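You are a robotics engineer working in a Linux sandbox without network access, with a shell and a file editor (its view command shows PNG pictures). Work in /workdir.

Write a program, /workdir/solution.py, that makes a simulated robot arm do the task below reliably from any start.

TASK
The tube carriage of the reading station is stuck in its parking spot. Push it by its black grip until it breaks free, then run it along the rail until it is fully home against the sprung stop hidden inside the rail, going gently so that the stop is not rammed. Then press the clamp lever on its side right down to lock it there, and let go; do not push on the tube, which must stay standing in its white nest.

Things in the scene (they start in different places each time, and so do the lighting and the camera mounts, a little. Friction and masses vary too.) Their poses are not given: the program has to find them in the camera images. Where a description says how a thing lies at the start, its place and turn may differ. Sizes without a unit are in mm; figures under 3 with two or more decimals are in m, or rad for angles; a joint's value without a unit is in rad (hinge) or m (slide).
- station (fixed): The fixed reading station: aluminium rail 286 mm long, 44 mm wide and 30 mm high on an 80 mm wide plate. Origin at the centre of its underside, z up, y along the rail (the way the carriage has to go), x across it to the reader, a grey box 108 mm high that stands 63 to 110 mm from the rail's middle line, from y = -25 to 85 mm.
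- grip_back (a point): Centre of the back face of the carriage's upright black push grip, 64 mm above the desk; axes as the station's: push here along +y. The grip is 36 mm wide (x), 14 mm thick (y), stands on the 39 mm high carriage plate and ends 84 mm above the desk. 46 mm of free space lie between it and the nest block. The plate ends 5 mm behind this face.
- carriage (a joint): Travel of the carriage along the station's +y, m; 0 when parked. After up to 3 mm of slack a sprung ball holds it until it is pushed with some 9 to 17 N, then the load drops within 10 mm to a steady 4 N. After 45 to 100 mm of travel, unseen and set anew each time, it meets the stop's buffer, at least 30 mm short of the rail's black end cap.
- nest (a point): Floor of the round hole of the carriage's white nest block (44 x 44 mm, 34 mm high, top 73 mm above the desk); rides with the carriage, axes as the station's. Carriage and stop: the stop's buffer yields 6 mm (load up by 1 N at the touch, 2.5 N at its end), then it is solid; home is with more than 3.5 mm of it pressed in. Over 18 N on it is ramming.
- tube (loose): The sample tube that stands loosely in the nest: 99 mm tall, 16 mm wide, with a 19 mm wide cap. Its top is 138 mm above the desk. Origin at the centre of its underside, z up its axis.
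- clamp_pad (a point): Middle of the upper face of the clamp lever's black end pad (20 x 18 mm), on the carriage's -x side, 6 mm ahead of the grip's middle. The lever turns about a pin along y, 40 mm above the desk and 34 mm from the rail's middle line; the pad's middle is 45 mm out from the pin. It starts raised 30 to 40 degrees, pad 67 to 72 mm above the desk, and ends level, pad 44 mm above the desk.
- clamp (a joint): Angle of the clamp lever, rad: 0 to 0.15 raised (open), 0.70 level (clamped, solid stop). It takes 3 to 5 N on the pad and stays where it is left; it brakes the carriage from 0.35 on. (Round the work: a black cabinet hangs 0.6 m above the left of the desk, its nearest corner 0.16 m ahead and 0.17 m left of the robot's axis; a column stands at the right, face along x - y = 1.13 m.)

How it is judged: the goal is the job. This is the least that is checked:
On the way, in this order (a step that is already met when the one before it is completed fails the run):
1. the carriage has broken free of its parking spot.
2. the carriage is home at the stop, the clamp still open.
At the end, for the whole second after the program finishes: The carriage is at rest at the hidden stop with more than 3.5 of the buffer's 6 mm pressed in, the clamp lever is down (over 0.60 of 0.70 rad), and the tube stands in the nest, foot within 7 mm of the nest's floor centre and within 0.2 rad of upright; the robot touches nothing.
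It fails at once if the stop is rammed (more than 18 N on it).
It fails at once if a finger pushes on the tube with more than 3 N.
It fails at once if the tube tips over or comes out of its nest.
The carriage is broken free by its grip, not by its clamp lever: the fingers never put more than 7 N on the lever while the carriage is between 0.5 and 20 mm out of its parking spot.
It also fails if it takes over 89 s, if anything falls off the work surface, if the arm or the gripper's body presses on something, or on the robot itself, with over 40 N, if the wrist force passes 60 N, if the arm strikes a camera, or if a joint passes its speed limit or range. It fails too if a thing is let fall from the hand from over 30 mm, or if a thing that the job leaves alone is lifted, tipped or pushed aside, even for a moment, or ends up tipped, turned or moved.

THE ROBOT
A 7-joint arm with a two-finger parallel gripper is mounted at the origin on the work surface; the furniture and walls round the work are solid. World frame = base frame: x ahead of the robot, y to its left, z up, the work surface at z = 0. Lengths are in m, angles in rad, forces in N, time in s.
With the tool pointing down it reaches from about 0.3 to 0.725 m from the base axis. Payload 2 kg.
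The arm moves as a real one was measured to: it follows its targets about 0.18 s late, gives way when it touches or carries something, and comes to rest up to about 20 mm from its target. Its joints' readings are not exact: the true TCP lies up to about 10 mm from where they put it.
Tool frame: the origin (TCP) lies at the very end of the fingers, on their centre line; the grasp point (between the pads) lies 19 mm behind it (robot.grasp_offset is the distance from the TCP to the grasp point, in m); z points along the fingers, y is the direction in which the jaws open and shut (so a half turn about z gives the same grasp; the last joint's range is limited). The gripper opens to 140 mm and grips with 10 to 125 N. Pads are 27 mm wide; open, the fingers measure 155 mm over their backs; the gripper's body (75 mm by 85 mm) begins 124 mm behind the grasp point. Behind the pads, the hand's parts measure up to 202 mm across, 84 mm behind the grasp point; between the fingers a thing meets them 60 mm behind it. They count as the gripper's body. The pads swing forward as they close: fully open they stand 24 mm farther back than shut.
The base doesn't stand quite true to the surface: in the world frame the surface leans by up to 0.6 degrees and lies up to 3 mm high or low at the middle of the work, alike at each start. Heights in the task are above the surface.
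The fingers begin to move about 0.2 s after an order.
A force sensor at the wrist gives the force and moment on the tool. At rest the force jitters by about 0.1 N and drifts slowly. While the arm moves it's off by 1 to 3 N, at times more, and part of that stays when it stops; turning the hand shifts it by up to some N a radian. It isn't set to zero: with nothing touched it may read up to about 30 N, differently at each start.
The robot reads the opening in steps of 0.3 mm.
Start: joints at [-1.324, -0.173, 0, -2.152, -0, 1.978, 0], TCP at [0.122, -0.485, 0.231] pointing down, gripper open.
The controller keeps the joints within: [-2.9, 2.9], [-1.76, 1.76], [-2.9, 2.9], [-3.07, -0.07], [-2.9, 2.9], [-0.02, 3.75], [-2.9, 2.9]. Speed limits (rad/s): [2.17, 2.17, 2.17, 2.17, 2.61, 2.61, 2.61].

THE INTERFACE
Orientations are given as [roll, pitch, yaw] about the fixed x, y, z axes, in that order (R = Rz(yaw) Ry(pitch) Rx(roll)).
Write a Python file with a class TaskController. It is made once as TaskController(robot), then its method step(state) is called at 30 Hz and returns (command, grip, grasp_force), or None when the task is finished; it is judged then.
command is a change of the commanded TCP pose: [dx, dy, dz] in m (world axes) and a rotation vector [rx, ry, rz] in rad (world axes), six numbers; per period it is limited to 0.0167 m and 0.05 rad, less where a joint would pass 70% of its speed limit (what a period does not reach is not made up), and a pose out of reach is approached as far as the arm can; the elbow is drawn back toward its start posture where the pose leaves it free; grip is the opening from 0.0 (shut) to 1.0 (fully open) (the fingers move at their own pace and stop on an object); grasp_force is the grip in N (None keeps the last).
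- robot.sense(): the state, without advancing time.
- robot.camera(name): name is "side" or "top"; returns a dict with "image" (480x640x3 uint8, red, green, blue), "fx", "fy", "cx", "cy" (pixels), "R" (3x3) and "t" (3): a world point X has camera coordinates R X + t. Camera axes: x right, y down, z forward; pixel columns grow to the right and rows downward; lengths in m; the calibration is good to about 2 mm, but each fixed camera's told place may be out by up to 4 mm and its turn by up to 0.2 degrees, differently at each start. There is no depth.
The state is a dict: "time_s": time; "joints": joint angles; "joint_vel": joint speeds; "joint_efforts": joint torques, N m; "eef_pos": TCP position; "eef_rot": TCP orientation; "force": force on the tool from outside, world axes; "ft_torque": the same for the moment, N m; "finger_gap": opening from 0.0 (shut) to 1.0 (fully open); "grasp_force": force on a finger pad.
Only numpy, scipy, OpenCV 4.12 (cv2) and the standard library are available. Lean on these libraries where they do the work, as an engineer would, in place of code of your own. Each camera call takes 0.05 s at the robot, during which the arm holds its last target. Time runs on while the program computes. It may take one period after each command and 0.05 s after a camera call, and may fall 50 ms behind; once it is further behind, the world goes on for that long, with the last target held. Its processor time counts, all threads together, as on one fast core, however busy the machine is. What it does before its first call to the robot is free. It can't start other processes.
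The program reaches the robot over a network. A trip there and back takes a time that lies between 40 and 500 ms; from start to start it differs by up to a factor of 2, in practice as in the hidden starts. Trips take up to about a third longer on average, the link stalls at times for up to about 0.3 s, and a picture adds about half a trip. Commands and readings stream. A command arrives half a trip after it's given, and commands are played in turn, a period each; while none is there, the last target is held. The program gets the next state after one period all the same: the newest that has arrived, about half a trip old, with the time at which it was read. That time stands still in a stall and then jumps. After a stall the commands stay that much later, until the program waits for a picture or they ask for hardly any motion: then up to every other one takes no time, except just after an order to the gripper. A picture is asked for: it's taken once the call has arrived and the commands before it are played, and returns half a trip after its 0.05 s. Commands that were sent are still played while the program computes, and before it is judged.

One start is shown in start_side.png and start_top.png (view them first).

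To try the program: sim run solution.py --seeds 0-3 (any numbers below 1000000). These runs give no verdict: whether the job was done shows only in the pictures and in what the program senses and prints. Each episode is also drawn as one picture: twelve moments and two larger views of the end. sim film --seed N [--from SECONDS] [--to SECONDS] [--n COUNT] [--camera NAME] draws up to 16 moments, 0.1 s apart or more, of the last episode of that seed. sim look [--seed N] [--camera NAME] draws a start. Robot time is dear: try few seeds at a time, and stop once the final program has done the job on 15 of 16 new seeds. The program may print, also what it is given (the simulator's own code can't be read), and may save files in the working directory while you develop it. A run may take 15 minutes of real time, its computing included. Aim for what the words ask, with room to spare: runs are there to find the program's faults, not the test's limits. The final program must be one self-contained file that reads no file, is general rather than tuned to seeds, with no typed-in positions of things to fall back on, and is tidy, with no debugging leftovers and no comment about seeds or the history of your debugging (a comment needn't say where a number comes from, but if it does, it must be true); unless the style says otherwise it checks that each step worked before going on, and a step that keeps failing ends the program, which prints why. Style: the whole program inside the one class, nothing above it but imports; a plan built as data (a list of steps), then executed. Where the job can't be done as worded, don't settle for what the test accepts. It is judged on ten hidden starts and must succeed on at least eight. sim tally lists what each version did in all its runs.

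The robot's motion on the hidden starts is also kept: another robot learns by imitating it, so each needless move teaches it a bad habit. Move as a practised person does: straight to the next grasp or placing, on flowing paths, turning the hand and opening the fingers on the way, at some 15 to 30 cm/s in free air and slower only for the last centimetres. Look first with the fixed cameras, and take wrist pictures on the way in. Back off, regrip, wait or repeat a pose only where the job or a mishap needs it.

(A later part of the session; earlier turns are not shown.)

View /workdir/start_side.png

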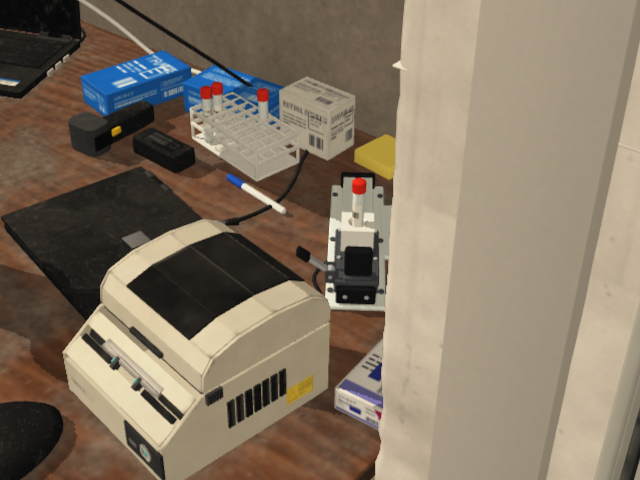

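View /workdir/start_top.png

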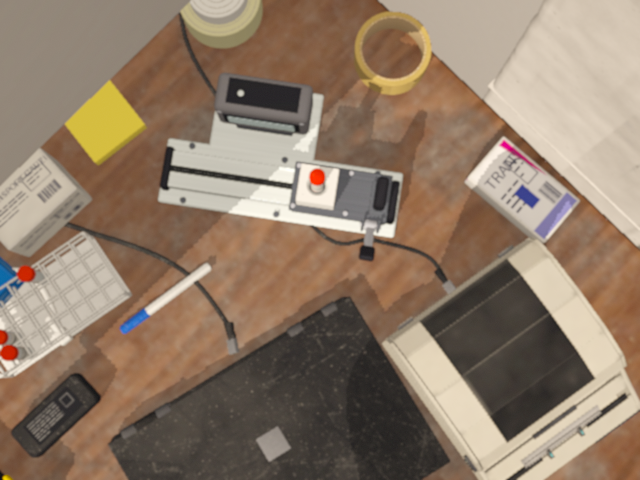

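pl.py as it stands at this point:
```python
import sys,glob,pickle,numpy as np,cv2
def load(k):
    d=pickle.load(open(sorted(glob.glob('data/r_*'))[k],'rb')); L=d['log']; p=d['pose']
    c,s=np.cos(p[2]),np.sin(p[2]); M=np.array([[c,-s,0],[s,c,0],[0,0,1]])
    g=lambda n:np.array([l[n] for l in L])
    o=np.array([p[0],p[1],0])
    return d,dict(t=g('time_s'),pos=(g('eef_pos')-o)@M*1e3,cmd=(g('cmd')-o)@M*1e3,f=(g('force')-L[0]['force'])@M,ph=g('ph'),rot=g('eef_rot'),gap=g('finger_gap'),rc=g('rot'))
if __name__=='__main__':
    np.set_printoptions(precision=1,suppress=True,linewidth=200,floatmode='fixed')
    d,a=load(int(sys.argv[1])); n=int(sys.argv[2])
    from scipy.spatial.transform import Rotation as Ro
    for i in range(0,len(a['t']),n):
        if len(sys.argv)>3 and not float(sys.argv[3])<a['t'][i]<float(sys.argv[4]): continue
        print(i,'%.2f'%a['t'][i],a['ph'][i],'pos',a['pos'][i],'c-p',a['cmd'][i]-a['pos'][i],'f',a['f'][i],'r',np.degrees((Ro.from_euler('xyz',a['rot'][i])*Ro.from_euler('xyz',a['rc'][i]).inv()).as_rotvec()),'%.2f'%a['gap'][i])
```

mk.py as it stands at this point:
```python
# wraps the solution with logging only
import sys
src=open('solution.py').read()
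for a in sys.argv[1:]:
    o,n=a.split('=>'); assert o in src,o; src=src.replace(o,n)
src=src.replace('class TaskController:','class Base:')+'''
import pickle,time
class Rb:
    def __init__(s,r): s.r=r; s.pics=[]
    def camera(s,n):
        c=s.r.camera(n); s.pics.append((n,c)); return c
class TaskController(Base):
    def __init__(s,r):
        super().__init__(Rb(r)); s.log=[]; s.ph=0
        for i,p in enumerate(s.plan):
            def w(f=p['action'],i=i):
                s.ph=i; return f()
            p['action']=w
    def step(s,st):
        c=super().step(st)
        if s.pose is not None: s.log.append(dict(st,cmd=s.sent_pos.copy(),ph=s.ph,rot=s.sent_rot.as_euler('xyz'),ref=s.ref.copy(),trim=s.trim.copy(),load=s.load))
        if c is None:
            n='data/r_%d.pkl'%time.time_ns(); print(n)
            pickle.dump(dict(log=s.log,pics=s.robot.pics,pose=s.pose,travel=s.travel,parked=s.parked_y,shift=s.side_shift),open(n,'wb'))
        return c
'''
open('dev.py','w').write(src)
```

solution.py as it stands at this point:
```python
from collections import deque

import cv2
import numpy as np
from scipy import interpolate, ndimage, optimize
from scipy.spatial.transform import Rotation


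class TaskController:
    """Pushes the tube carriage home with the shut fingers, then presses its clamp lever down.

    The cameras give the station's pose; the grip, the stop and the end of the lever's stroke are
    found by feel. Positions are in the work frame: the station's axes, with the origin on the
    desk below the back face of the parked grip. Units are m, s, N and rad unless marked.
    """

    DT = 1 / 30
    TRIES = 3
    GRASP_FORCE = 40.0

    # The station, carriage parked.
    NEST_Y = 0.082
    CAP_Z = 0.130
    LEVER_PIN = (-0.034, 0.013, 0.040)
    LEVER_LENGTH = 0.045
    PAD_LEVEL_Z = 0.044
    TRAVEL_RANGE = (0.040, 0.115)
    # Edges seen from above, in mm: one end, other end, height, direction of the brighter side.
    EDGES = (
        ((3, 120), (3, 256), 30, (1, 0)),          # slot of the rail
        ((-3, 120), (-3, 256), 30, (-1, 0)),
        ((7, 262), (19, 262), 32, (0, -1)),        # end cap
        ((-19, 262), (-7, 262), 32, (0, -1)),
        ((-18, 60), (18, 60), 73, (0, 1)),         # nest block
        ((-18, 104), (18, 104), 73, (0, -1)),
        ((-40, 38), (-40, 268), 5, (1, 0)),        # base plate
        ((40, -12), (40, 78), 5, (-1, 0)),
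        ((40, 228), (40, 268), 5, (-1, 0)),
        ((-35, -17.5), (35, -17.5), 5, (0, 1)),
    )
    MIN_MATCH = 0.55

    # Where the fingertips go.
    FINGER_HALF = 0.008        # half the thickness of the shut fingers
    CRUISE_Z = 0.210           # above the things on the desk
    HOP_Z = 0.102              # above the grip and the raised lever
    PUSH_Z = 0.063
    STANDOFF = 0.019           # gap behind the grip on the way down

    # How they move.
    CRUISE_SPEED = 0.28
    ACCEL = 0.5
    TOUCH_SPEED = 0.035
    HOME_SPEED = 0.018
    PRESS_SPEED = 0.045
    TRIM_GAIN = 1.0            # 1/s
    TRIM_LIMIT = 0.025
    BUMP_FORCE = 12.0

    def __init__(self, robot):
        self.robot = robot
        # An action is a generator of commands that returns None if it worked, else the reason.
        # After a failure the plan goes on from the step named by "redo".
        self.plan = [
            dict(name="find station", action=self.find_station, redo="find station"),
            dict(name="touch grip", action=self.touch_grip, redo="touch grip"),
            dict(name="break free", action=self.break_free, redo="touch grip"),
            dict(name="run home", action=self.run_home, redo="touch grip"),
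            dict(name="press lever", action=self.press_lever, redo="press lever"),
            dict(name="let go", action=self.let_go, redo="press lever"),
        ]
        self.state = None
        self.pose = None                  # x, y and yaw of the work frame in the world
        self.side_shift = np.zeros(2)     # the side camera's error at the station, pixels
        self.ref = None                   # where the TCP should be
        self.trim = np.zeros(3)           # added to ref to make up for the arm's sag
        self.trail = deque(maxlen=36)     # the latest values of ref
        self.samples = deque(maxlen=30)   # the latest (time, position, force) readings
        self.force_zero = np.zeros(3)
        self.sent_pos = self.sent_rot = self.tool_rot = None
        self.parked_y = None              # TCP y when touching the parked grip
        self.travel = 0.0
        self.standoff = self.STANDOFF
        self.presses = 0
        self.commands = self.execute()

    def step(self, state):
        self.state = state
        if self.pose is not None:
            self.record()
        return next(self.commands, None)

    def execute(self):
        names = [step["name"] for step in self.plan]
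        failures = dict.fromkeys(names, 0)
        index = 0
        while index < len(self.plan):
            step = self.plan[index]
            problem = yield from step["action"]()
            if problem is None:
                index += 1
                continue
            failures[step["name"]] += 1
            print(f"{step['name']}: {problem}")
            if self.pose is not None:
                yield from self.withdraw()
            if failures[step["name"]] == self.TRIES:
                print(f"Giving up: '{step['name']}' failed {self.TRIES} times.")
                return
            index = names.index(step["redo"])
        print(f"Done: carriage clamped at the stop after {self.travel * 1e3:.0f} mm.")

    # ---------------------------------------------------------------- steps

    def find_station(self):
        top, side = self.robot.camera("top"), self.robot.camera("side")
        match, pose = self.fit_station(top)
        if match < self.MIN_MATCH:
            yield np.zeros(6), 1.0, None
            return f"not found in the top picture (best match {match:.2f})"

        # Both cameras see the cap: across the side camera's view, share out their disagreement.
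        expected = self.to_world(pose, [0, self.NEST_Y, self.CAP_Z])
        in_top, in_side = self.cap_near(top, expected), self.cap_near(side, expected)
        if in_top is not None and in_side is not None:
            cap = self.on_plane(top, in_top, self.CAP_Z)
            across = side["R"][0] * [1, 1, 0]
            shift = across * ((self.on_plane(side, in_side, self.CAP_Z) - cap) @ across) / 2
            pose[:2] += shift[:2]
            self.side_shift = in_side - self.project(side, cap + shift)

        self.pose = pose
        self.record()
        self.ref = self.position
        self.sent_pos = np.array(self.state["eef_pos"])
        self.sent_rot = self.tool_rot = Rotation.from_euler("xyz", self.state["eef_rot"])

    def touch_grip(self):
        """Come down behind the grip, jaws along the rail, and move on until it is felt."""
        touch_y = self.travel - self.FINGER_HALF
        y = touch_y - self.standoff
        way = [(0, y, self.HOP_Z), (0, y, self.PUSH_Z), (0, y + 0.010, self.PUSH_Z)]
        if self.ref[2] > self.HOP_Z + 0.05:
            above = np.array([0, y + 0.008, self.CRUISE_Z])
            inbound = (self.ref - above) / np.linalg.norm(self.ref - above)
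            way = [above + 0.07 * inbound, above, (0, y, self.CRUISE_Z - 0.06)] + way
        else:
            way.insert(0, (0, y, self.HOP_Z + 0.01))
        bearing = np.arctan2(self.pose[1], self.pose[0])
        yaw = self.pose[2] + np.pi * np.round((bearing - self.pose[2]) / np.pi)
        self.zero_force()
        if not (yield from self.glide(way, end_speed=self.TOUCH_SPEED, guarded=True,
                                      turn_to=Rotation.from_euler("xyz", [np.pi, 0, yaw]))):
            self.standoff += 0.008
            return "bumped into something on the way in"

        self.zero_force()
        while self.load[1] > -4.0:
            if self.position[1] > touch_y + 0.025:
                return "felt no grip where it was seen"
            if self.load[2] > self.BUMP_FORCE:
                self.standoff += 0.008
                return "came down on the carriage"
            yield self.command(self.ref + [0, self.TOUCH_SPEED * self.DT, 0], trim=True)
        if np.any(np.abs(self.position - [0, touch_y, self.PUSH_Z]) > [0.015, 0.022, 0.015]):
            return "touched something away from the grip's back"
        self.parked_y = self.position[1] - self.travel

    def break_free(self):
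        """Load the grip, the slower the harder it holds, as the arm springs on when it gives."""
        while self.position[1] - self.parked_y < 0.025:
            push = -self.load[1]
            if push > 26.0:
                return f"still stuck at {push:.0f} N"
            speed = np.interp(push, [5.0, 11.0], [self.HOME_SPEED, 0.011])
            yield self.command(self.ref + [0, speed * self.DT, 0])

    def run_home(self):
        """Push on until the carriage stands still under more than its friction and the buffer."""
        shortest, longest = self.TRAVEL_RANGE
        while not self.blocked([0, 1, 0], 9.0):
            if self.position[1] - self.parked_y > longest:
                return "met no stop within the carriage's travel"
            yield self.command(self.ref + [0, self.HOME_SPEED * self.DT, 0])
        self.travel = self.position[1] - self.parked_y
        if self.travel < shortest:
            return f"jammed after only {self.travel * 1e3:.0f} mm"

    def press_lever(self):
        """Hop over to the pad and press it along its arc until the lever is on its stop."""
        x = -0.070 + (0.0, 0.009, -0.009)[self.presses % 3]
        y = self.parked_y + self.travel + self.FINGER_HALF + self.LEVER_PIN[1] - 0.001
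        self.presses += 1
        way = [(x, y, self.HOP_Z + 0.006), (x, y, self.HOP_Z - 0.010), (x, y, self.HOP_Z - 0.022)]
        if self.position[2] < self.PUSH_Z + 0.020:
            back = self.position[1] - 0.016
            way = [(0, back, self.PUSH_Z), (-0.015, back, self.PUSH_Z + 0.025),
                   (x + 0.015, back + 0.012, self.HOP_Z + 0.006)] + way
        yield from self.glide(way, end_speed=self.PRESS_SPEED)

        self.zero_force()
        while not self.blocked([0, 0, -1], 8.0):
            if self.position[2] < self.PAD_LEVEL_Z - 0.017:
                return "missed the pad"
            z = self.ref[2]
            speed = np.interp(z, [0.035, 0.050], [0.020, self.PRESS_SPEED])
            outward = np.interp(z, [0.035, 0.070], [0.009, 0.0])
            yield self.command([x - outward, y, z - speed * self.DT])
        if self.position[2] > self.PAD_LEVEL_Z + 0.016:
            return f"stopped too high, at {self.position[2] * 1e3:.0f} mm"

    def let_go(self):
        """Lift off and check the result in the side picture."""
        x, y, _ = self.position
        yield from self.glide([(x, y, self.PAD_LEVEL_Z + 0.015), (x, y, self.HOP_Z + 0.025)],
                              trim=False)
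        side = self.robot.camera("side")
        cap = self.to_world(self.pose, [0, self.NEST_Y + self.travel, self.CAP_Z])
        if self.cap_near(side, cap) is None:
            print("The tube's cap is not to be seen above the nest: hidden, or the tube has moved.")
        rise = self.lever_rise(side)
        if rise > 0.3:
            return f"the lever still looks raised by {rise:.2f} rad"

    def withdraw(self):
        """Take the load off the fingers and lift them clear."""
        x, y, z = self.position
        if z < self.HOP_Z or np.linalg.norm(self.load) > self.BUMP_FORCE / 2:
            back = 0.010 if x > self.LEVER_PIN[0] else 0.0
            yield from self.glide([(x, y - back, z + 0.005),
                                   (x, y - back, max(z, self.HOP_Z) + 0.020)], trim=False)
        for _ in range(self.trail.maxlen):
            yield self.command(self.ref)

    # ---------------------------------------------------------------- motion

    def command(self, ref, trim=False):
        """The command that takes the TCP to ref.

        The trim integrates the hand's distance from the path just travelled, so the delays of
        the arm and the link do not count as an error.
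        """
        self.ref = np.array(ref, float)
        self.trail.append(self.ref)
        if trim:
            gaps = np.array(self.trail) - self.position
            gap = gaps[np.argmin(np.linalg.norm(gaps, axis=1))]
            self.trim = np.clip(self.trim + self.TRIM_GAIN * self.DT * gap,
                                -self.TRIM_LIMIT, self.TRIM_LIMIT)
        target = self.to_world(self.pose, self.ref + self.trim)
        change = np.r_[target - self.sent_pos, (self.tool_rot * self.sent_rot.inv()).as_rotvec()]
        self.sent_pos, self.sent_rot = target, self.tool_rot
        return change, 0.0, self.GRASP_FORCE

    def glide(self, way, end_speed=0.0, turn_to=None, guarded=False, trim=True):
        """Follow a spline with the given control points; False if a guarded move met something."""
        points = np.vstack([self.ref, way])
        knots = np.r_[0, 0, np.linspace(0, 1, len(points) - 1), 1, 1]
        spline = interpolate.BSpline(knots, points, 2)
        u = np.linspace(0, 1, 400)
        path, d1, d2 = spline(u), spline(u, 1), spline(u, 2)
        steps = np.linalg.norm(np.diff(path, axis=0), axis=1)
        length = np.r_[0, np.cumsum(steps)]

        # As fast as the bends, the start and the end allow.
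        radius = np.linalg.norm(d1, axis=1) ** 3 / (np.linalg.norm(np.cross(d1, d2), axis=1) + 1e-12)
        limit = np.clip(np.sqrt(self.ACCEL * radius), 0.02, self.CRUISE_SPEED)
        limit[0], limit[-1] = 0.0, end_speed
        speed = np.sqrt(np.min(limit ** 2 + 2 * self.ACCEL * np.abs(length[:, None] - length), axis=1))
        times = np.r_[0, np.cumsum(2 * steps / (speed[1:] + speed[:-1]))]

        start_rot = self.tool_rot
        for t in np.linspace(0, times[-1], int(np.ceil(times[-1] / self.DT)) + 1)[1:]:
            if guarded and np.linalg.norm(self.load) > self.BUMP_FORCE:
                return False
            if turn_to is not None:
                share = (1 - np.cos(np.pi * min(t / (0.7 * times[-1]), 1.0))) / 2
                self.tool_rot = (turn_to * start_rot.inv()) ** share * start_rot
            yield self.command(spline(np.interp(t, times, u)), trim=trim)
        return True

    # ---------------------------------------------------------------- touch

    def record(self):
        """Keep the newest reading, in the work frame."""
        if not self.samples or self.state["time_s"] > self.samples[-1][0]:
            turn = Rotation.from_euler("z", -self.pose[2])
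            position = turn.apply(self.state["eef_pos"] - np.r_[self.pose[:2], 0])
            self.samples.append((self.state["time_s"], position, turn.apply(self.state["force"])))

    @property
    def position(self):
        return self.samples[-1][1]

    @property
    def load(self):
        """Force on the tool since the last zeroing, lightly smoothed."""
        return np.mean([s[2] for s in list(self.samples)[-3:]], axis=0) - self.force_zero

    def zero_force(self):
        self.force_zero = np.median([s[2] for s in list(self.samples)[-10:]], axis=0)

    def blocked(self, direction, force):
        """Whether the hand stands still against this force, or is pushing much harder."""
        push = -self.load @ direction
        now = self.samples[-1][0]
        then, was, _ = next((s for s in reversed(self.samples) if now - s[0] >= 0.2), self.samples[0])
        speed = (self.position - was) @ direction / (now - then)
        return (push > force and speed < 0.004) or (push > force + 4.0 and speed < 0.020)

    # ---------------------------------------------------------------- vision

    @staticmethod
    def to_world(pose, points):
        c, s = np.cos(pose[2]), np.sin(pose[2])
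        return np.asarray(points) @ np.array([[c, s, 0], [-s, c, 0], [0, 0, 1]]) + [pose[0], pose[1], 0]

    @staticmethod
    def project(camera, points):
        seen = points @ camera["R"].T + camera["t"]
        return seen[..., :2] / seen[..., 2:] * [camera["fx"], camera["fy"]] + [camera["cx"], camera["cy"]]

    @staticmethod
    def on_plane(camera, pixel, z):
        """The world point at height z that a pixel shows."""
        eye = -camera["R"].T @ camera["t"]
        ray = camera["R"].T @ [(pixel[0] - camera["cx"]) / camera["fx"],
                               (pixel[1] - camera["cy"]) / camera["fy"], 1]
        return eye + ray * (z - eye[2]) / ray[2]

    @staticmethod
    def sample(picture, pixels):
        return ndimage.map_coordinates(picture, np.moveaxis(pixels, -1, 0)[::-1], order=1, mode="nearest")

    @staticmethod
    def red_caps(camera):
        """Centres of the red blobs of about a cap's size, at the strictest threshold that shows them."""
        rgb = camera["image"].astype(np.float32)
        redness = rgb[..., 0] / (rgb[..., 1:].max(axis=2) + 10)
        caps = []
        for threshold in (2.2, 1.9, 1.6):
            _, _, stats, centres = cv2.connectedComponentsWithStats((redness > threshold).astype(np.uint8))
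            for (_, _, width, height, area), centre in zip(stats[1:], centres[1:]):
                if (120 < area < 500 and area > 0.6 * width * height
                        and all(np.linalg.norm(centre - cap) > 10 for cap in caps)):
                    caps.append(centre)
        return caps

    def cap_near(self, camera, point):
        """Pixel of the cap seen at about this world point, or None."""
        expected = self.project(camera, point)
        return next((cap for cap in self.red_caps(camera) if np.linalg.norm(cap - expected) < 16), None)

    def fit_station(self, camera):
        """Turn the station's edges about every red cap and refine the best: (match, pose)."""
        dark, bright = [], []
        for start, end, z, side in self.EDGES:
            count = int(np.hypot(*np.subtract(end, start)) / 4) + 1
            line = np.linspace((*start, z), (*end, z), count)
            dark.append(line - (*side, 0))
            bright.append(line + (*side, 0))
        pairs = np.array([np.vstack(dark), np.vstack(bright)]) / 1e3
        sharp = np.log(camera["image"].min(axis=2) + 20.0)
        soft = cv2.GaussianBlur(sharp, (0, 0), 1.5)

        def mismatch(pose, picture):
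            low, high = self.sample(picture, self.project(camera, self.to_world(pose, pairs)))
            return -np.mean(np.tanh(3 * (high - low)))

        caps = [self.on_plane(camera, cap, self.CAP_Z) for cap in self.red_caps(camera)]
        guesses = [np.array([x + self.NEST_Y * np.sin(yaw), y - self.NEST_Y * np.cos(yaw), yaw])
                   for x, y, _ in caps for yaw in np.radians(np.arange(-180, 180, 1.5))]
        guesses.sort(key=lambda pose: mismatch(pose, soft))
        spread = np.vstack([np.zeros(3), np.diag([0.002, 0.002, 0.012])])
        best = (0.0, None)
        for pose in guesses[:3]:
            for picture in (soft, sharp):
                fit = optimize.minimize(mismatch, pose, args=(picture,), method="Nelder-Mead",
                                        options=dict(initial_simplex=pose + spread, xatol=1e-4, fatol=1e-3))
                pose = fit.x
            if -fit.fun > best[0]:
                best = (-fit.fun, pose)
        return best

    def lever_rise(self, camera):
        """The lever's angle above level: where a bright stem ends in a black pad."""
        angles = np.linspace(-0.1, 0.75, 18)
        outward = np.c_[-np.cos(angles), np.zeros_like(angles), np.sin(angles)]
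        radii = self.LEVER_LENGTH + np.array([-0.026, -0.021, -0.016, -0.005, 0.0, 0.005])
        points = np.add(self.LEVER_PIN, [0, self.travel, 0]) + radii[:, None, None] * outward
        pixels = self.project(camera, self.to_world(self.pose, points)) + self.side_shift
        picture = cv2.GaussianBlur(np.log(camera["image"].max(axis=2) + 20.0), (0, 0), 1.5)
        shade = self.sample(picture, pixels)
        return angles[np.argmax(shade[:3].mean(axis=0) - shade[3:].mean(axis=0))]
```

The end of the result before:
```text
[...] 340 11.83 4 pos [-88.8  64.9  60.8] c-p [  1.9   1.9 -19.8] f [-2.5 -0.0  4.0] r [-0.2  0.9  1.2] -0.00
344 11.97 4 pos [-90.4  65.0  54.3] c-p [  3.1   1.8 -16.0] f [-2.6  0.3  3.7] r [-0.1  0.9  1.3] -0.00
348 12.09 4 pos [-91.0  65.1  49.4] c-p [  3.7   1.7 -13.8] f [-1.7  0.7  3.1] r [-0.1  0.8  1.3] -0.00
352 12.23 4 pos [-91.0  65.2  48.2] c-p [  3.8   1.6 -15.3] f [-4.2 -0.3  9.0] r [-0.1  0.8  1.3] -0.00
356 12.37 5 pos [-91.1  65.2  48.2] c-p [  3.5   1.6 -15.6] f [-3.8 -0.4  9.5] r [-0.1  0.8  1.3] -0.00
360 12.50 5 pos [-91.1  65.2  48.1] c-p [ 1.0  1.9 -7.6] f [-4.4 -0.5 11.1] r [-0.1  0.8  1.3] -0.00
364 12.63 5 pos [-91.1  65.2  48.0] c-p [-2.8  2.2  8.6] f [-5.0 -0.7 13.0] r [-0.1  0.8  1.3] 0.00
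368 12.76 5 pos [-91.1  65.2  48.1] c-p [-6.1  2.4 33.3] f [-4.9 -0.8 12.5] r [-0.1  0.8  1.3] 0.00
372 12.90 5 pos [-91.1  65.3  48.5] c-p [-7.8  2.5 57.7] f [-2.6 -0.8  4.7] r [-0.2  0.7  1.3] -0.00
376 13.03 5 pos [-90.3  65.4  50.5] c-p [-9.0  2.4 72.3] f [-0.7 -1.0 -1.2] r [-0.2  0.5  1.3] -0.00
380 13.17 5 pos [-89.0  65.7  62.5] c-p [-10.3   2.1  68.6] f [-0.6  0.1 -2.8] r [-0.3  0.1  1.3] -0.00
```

```bash
cd /workdir; cat > sm.py <<'E'
import sys; from pl import *
np.set_printoptions(precision=1,suppress=True,linewidth=250,floatmode='fixed')
from solution import TaskController as T
n=int(sys.argv[1]); ims=[]
for k in range(-n,0):
    d,a=load(k); L=d['log']; ph=a['ph']; pos=a['pos']; ld=np.array([l['load'] for l in L]); t=a['t']
    i0=np.argmax(pos[:,2]<90); i1=np.argmax(ph==2); m=np.where(ph==4)[0]
    top=m[np.argmax(pos[m,2])]; j=top+np.argmax(pos[top:,2]<82); e=m[-1]; h=m[0]
    free=np.where(ph==2)[0]; 
    s=slice(h-15,h+20)
    mid=np.argmax(pos[:,0]>-250); lag=t[mid]-t[np.argmax(a['cmd'][:,0]>-250)]
    tc=T(None); tc.pose=d['pose']; tc.travel=d['travel']; tc.side_shift=d['shift']; c=d['pics'][-1][1]
    print('T%.1f lag%.2f'%(t[-1],lag),'z90',pos[i0,:2],'touch',pos[i1],'det %.1f'%-ld[free,1].min(),'trav %.0f'%(d['travel']*1e3),'stopF %.1f'%-(a['f'][s,1]-(a['f'][h-1,1]-ld[h-1,1])).min(),
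      'hop z%.0f'%pos[top,2],'pad',pos[j,:2]-[0,pos[h,1]],'bot',pos[e]-[0,pos[h,1],0],'Fz %.1f'%ld[e-5:e+20,2].max(),'rise %.2f'%tc.lever_rise(c),'trim',L[j]['trim']*1e3)
    uv=tc.project(c,tc.to_world(tc.pose,[-.035,tc.travel+.03,.075]))+tc.side_shift
    im=cv2.resize(cv2.getRectSubPix(c['image'],(120,150),tuple(uv))[...,::-1],None,fx=3,fy=3,interpolation=cv2.INTER_CUBIC)
    q=(tc.project(c,tc.to_world(tc.pose,[-.079,tc.travel+.013,.040]))+tc.side_shift-uv+[60,75])*3
    cv2.circle(im,tuple(int(x) for x in q),3,(0,255,0),-1)
    ee=L[-1]['eef_pos']; 
    ims.append(im)
while len(ims)%4: ims.append(ims[0]*0)
cv2.imwrite('pics/a.png',np.vstack([np.hstack(ims[i:i+4]) for i in range(0,len(ims),4)]))
E
python3 mk.py 'TRIM_GAIN = 1.0=>TRIM_GAIN = 0.0'; sim run dev.py --seeds 1-4 | grep -v -e drawn -e printed; python3 sm.py 5
```

View /workdir/pics/a.png

```text
seed 1: ran (15.3 s)
  peaks (forces smoothed over 0.04 s; joint_speed as a share of its limit): {'wrist_N': 17.47, 'joint_speed': 0.3}
    Done: carriage clamped at the stop after 53 mm.
    data/r_1799216425722554332.pkl
seed 2: ran (16.57 s, 0.07 s of it while the program computed)
  peaks (forces smoothed over 0.04 s; joint_speed as a share of its limit): {'wrist_N': 16.62, 'joint_speed': 0.27}
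    Done: carriage clamped at the stop after 86 mm.
    data/r_1799216438574323800.pkl
seed 3: ran (15.24 s)
  peaks (forces smoothed over 0.04 s; joint_speed as a share of its limit): {'wrist_N': 17.72, 'joint_speed': 0.3}
    Done: carriage clamped at the stop after 58 mm.
    data/r_1799216438427271871.pkl
seed 4: ran (17.08 s, 0.07 s of it while the program computed)
  peaks (forces smoothed over 0.04 s; joint_speed as a share of its limit): {'wrist_N': 17.2, 'joint_speed': 0.29}
    Done: carriage clamped at the stop after 82 mm.
    data/r_1799216442063906008.pkl
4 run
T13.3 lag0.40 z90 [  6.2 -28.2] touch [ 4.9 -6.1 60.5] det 13.3 trav 50 stopF 10.9 hop z112 pad [-80.0  21.0] bot [-91.1  21.0  48.2] Fz 12.5 rise 0.05 trim [-8.3  2.6  5.2]
T13.6 lag0.47 z90 [ -0.4 -23.6] touch [ -0.9 -14.6  57.4] det 16.4 trav 53 stopF 11.1 hop z105 pad [-72.5  17.1] bot [-85.7  17.4  48.3] Fz 15.6 rise -0.00 trim [0.0 0.0 0.0]
T13.5 lag0.41 z90 [ -0.3 -23.7] touch [ 0.7 -7.0 57.0] det 14.0 trav 58 stopF 11.0 hop z105 pad [-71.5  17.2] bot [-84.9  17.6  48.4] Fz 16.5 rise 0.05 trim [0.0 0.0 0.0]
T14.8 lag0.38 z90 [ -0.8 -24.0] touch [-1.2 -9.5 57.5] det 12.4 trav 86 stopF 11.0 hop z105 pad [-71.2  17.6] bot [-81.9  17.8  48.4] Fz 14.5 rise -0.10 trim [0.0 0.0 0.0]
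T15.3 lag0.36 z90 [ -1.0 -24.1] touch [-1.9 -8.6 57.4] det 16.3 trav 82 stopF 11.4 hop z105 pad [-71.1  17.8] bot [-81.6  17.7  48.5] Fz 15.8 rise -0.00 trim [0.0 0.0 0.0]
```

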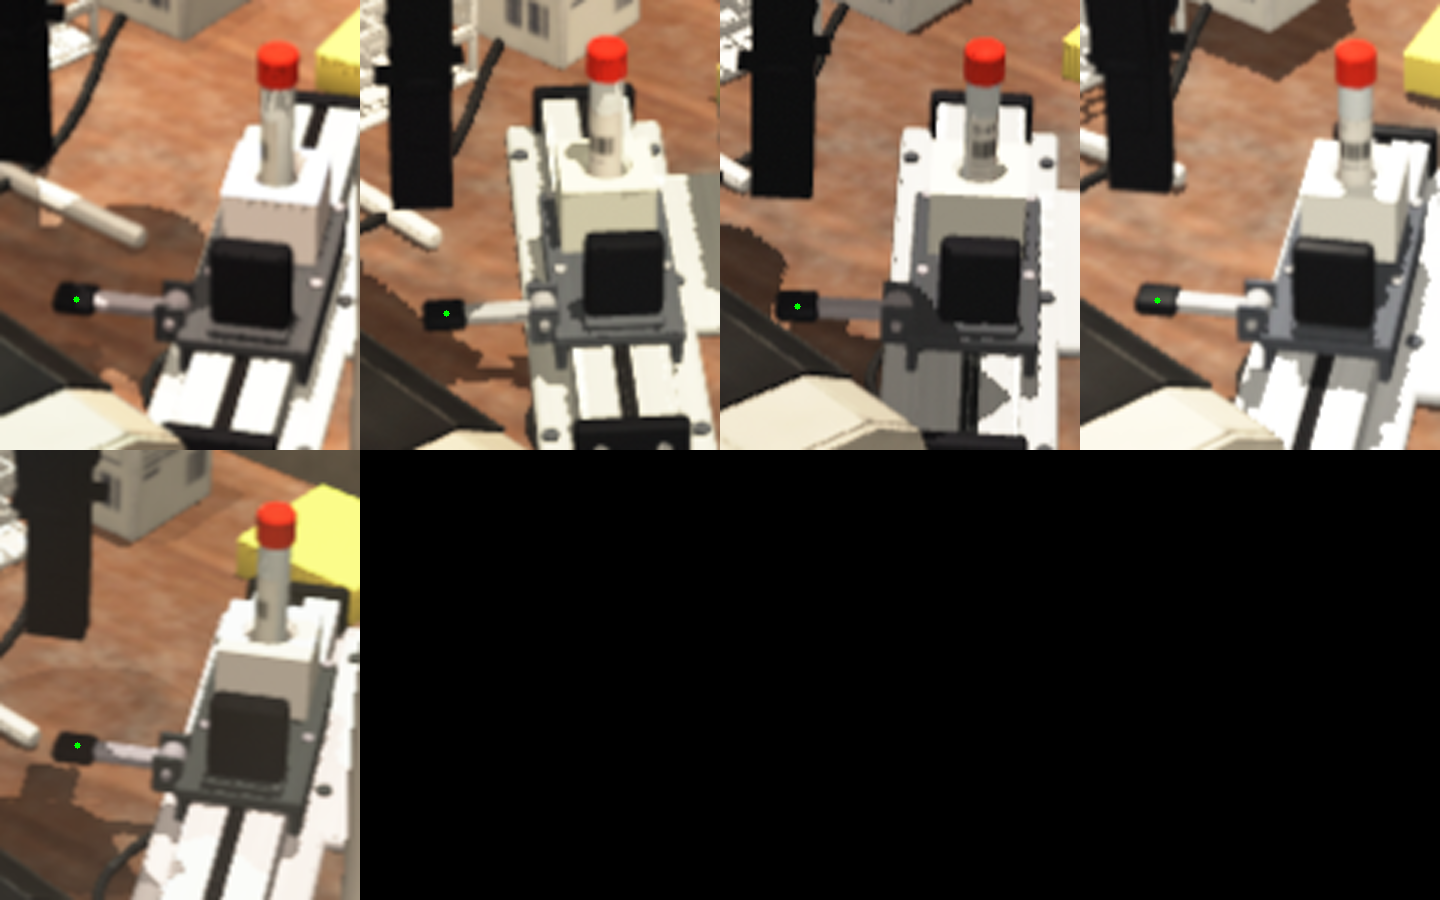

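```bash
cd /workdir; python3 pl.py -4 2 6.5 11.3 | cut -c1-95
python3 - <<'E'
s=open('solution.py').read()
def R(a,b):
    global s
    assert s.count(a)==1,a; s=s.replace(a,b)
R("""    TRIM_GAIN = 1.0            # 1/s
    TRIM_LIMIT = 0.025
""","")
R("""        self.ref = None                   # where the TCP should be
        self.trim = np.zeros(3)           # added to ref to make up for the arm's sag
        self.trail = deque(maxlen=36)     # the latest values of ref
""","""        self.ref = None                   # the commanded TCP position
""")
R(", 0], trim=True)",", 0])")
R("""self.HOP_Z + 0.025)],
                              trim=False)
        side = self.robot.camera("side")
""","""self.HOP_Z + 0.025)])
        side = self.robot.camera("side")
        self.record(self.robot.sense())
""")
R("""        \"\"\"Take the load off the fingers and lift them clear.\"\"\"""","""        \"\"\"Take the load off the fingers, lift them clear and let the arm settle.\"\"\"""")
R("""            yield from self.glide([(x, y - back, z + 0.005),
                                   (x, y - back, max(z, self.HOP_Z) + 0.020)], trim=False)
        for _ in range(self.trail.maxlen):
""","""            yield from self.glide([(x, y - back, z + 0.005), (x, y - back, max(z, self.HOP_Z) + 0.020)])
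        for _ in range(round(self.SETTLE_TIME / self.DT)):
""")
R("    BUMP_FORCE = 12.0\n","    SETTLE_TIME = 0.8\n    BUMP_FORCE = 12.0\n")
a=s.index("    def command(self"); b=s.index("        change = np.r_")
s=s[:a]+'''    def command(self, ref):
        """The command that sends the TCP to ref, fingers shut."""
        self.ref = np.array(ref, float)
        target = self.to_world(self.pose, self.ref)
'''+s[b:]
R(", guarded=False, trim=True)",", guarded=False)")
R(", trim=trim)",")")
R("""            self.record()
        return next""","""            self.record(state)
        return next""")
R("""        self.state = state
""","")
R("        self.state = None\n","")
R("""        self.record()
        self.ref = self.position
        self.sent_pos = np.array(self.state["eef_pos"])
        self.sent_rot = self.tool_rot = Rotation.from_euler("xyz", self.state["eef_rot"])
""","""        state = self.robot.sense()
        self.record(state)
        self.ref = self.position
        self.sent_pos = np.array(state["eef_pos"])
        self.sent_rot = self.tool_rot = Rotation.from_euler("xyz", state["eef_rot"])
""")
R("def record(self):","def record(self, state):")
s=s.replace("self.state[","state[")
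R("PUSH_Z = 0.063","PUSH_Z = 0.070             # the arm sags a few mm below this")
R("STANDOFF = 0.019 ","STANDOFF = 0.022 ")
R("self.LEVER_PIN[1] - 0.001","self.LEVER_PIN[1]")
R("HOP_Z = 0.102","HOP_Z = 0.104")
R("[0.015, 0.022, 0.015]","[0.018, 0.022, 0.020]")
R("if self.position[2] < self.PUSH_Z + 0.020:","if self.position[0] > self.LEVER_PIN[0]:")
open('solution.py','w').write(s)
E
sed -i 's/,trim=s.trim.copy()//; s/    def camera(s,n):/    def sense(s): return s.r.sense()\n    def camera(s,n):/' mk.py
sed -i "s/,'trim',L\[j\]\['trim'\]\*1e3)/,'hopF %.1f'%np.linalg.norm(a['f'][top-4:j]-a['f'][j-1],axis=1).max())/" sm.py
```

```text
180 6.56 2 pos [ -0.5 -13.0  59.3] c-p [ 0.5 44.7  3.7] f [ -0.7 -10.6   0.5] r [-2.5  0.9  0.9
182 6.61 2 pos [ -0.5 -13.0  59.3] c-p [ 0.5 45.4  3.7] f [ -0.9 -10.6   0.7] r [-2.5  0.9  0.9
184 6.67 2 pos [ -0.5 -13.0  59.3] c-p [ 0.5 46.2  3.7] f [ -0.9 -10.9   0.9] r [-2.6  0.9  0.9
186 6.75 2 pos [ -0.5 -13.0  59.3] c-p [ 0.5 46.9  3.7] f [ -0.8 -11.1   0.7] r [-2.7  0.9  0.9
188 6.82 2 pos [ -0.5 -13.0  59.3] c-p [ 0.5 47.6  3.7] f [ -0.8 -11.2   0.6] r [-2.7  0.9  0.9
190 6.89 2 pos [ -0.4 -13.0  59.3] c-p [ 0.4 48.3  3.7] f [ -0.8 -11.5   0.7] r [-2.8  0.9  0.9
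192 6.93 2 pos [ -0.4 -13.0  59.3] c-p [ 0.4 49.1  3.7] f [ -0.9 -11.5   0.7] r [-2.8  0.9  0.9
194 7.02 2 pos [ -0.4 -13.0  59.4] c-p [ 0.4 49.8  3.6] f [ -0.6 -11.8   0.8] r [-2.9  0.9  0.9
196 7.08 2 pos [ -0.4 -13.0  59.4] c-p [ 0.4 50.5  3.6] f [ -0.7 -12.1   0.9] r [-3.0  0.9  0.9
198 7.16 2 pos [ -0.4 -13.0  59.4] c-p [ 0.4 51.3  3.6] f [ -0.9 -12.2   0.6] r [-3.0  0.9  0.9
200 7.21 2 pos [ -0.4 -13.0  59.4] c-p [ 0.4 52.0  3.6] f [ -0.9 -12.6   0.7] r [-3.1  0.9  0.9
202 7.29 2 pos [ -0.4 -13.0  59.4] c-p [ 0.4 52.7  3.6] f [ -0.8 -13.0   0.7] r [-3.2  0.9  0.9
204 7.34 2 pos [ -0.4 -13.0  59.4] c-p [ 0.4 53.4  3.6] f [ -1.0 -12.9   0.7] r [-3.2  0.9  0.9
206 7.42 2 pos [ -0.4 -12.9  59.4] c-p [ 0.4 54.2  3.6] f [ -1.0 -13.4   0.7] r [-3.3  0.9  0.8
208 7.49 2 pos [ -0.4 -12.9  59.4] c-p [ 0.4 54.9  3.6] f [ -1.0 -13.5   0.8] r [-3.3  0.9  0.8
210 7.53 2 pos [ -0.4 -12.9  59.5] c-p [ 0.4 55.6  3.5] f [ -1.1 -13.7   0.6] r [-3.4  0.9  0.8
212 7.62 2 pos [ -0.4 -12.9  59.5] c-p [ 0.4 56.3  3.5] f [ -1.1 -13.9   0.6] r [-3.4  0.9  0.8
214 7.69 2 pos [ -0.4 -12.9  59.5] c-p [ 0.4 57.1  3.5] f [ -1.0 -14.3   0.7] r [-3.5  0.9  0.8
216 7.76 2 pos [ -0.4 -12.9  59.5] c-p [ 0.4 57.8  3.5] f [ -0.9 -14.6   0.9] r [-3.5  0.9  0.8
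218 7.83 2 pos [ -0.4 -12.9  59.5] c-p [ 0.4 58.5  3.5] f [ -1.0 -14.4   1.0] r [-3.6  0.9  0.8
220 7.88 2 pos [ -0.4 -12.9  59.5] c-p [ 0.4 59.2  3.5] f [ -0.9 -14.7   0.7] r [-3.6  0.9  0.8
222 7.96 2 pos [ -0.4 -12.9  59.5] c-p [ 0.4 59.9  3.5] f [ -0.9 -15.0   0.8] r [-3.7  0.9  0.8
224 8.02 2 pos [ -0.4 -12.6  59.5] c-p [ 0.4 60.4  3.5] f [ -1.0 -14.0   1.3] r [-3.7  0.9  0.8
226 8.07 2 pos [ -0.3 -10.7  59.5] c-p [ 0.3 59.2  3.5] f [ -2.6 -10.4   2.3] r [-3.6  0.9  0.8
228 8.16 2 pos [-0.2 -0.9 59.2] c-p [ 0.2 50.3  3.8] f [-1.6 -4.0  2.0] r [-2.8  0.8  0.7] -0.0
230 8.22 2 pos [-0.3  9.3 59.1] c-p [ 0.3 41.2  3.9] f [-2.5 -1.9  1.1] r [-2.2  0.8  0.8] -0.0
232 8.29 3 pos [-0.3 20.5 59.0] c-p [ 0.3 31.3  4.0] f [-2.9 -1.4  2.6] r [-1.8  0.8  1.0] -0.0
234 8.36 3 pos [-0.3 27.5 58.9] c-p [ 0.3 25.5  4.1] f [-2.7 -1.3  1.9] r [-1.6  0.8  1.2] -0.0
236 8.43 3 pos [-0.3 31.7 58.9] c-p [ 0.3 22.5  4.1] f [-1.8 -2.2  1.7] r [-1.5  0.8  1.2] -0.0
238 8.48 3 pos [-0.3 32.8 58.9] c-p [ 0.3 22.5  4.1] f [-1.5 -2.2  1.4] r [-1.5  0.8  1.3] -0.0
240 8.54 3 pos [-0.3 32.9 58.9] c-p [ 0.3 23.7  4.1] f [-1.7 -2.8  1.5] r [-1.5  0.8  1.2] -0.0
242 8.62 3 pos [-0.3 32.9 58.9] c-p [ 0.3 24.8  4.1] f [-1.5 -3.1  1.7] r [-1.5  0.8  1.2] -0.0
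244 8.68 3 pos [-0.3 32.9 58.9] c-p [ 0.3 26.0  4.1] f [-1.7 -3.1  1.7] r [-1.5  0.8  1.2] -0.0
246 8.76 3 pos [-0.3 32.9 58.9] c-p [ 0.3 27.2  4.1] f [-1.6 -3.3  1.9] r [-1.5  0.8  1.2] -0.0
248 8.81 3 pos [-0.3 33.0 58.9] c-p [ 0.3 28.3  4.1] f [-1.7 -3.5  1.9] r [-1.5  0.8  1.1] -0.0
250 8.89 3 pos [-0.3 33.5 58.9] c-p [ 0.3 29.0  4.1] f [-1.9 -4.0  1.8] r [-1.5  0.8  1.1] -0.0
252 8.95 3 pos [-0.3 34.2 58.9] c-p [ 0.3 29.5  4.1] f [-2.0 -4.0  1.6] r [-1.5  0.8  1.1] -0.0
254 9.00 3 pos [-0.3 34.9 58.9] c-p [ 0.3 30.0  4.1] f [-1.8 -4.2  1.6] r [-1.5  0.8  1.1] -0.0
256 9.08 3 pos [-0.3 36.2 58.9] c-p [ 0.3 30.0  4.1] f [-1.4 -4.7  1.6] r [-1.5  0.8  1.1] -0.0
258 9.16 3 pos [-0.3 37.3 58.9] c-p [ 0.3 30.1  4.1] f [-1.6 -4.8  2.1] r [-1.5  0.8  1.1] -0.0
260 9.22 3 pos [-0.3 38.0 58.9] c-p [ 0.3 30.5  4.1] f [-1.4 -6.2  2.0] r [-1.5  0.8  1.1] -0.0
262 9.29 3 pos [-0.3 38.0 58.9] c-p [ 0.3 31.8  4.1] f [-1.4 -5.5  1.7] r [-1.5  0.8  1.0] -0.0
264 9.35 3 pos [-0.3 38.0 58.9] c-p [ 0.3 33.0  4.1] f [-1.5 -6.2  1.7] r [-1.5  0.8  1.0] -0.0
266 9.42 3 pos [-0.3 38.1 58.9] c-p [ 0.3 34.1  4.1] f [-1.6 -6.6  1.7] r [-1.6  0.8  1.0] -0.0
268 9.48 3 pos [-0.3 38.1 58.9] c-p [ 0.3 35.2  4.1] f [-1.5 -7.0  1.6] r [-1.6  0.8  1.0] -0.0
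270 9.56 3 pos [-0.3 38.2 58.9] c-p [ 0.3 36.4  4.1] f [-1.4 -7.5  1.7] r [-1.6  0.8  0.9] -0.0
272 9.62 4 pos [-0.3 38.3 58.9] c-p [ 0.3 35.1  4.1] f [-1.4 -8.1  1.8] r [-1.7  0.9  0.9] -0.0
274 9.68 4 pos [-0.3 38.3 58.9] c-p [ 0.3 31.9  4.1] f [-1.4 -8.4  1.7] r [-1.7  0.9  0.9] -0.0
276 9.75 4 pos [-0.3 38.3 58.9] c-p [ 0.3 26.4  4.2] f [-1.5 -8.8  1.9] r [-1.8  0.9  0.8] -0.0
278 9.82 4 pos [-0.3 38.4 59.0] c-p [ 0.1 18.7  4.5] f [-1.4 -9.3  1.8] r [-1.8  0.9  0.8] -0.0
280 9.89 4 pos [-0.3 38.5 59.0] c-p [-0.4  8.9  5.2] f [-1.5 -9.8  1.7] r [-1.8  0.9  0.8] -0.0
282 9.93 4 pos [-0.4 38.4 59.0] c-p [-1.2 -1.1  6.7] f [-1.5 -9.3  1.6] r [-1.9  0.9  0.8] -0.0
284 10.03 4 pos [-0.4 38.2 59.0] c-p [-2.5 -8.6  8.9] f [-1.5 -7.9  1.6] r [-1.9  0.9  0.7] -0.
286 10.07 4 pos [-0.4 38.0 59.0] c-p [ -4.2 -13.3  11.7] f [-1.2 -6.5  1.5] r [-1.9  0.9  0.7] 
288 10.16 4 pos [-0.4 37.7 59.0] c-p [ -6.0 -15.2  14.8] f [-1.1 -3.7  1.7] r [-1.9  0.9  0.7] 
290 10.22 4 pos [-0.5 37.3 59.0] c-p [ -8.3 -15.0  18.5] f [-0.6 -1.1  1.1] r [-1.8  0.9  0.4] 
292 10.28 4 pos [-0.6 36.9 59.0] c-p [-12.3 -14.1  23.5] f [0.3 1.1 0.5] r [-1.5  0.8  0.1] -0.
294 10.36 4 pos [-0.7 35.4 59.2] c-p [-18.5 -11.5  29.0] f [1.0 2.3 0.1] r [-1.2  0.8 -0.3] -0.
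296 10.41 4 pos [-0.7 32.9 59.7] c-p [-27.2  -6.7  34.5] f [ 0.6  1.9 -0.5] r [-1.0  0.7 -0.4] 
298 10.49 4 pos [-0.6 26.7 61.7] c-p [-38.2   2.8  38.2] f [ 1.2  1.3 -0.5] r [-1.0  0.5 -0.6] 
300 10.55 4 pos [-0.4 22.4 63.8] c-p [-48.2  11.3  40.4] f [ 0.5  0.3 -0.9] r [-0.9  0.4 -0.7] 
302 10.62 4 pos [-0.6 18.7 67.5] c-p [-55.4  20.1  39.4] f [ 1.8  0.5 -1.3] r [-1.0  0.1 -0.8] 
304 10.68 4 pos [-1.5 17.6 70.4] c-p [-59.7  26.8  37.6] f [ 0.5  0.4 -0.3] r [-1.0 -0.0 -0.9] 
306 10.75 4 pos [-4.5 17.8 75.6] c-p [-60.7  32.8  32.1] f [ 1.3  2.0 -0.9] r [-1.0 -0.2 -0.9] 
308 10.82 4 pos [-10.4  19.0  81.6] c-p [-57.7  36.1  24.5] f [0.5 2.6 0.3] r [-1.0 -0.3 -0.9] 
310 10.89 4 pos [-18.0  20.9  87.5] c-p [-51.5  36.6  15.9] f [ 0.8  1.4 -0.4] r [-1.0 -0.3 -0.
312 10.95 4 pos [-25.8  23.5  92.6] c-p [-44.2  34.7   7.0] f [1.0 2.0 1.6] r [-0.9 -0.3 -0.7] 
314 11.01 4 pos [-33.7  27.2  97.3] c-p [-36.3  31.0  -3.4] f [-0.2  0.7  0.5] r [-0.9 -0.2 -0.
316 11.08 4 pos [-43.4  33.4 101.9] c-p [-26.6  24.8 -15.0] f [-1.3  0.8  2.0] r [-0.8 -0.1 -0.
318 11.15 4 pos [-51.1  39.8 104.2] c-p [-18.9  18.4 -22.5] f [0.6 1.6 0.4] r [-0.7  0.0  0.4] 
320 11.22 4 pos [-58.7  46.7 104.5] c-p [-11.3  11.6 -26.0] f [-0.3  2.9  0.9] r [-0.6  0.3  0.
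322 11.28 4 pos [-62.9  50.8 103.2] c-p [ -7.1   7.5 -27.7] f [-0.1  2.9  0.9] r [-0.5  0.5  1.
```

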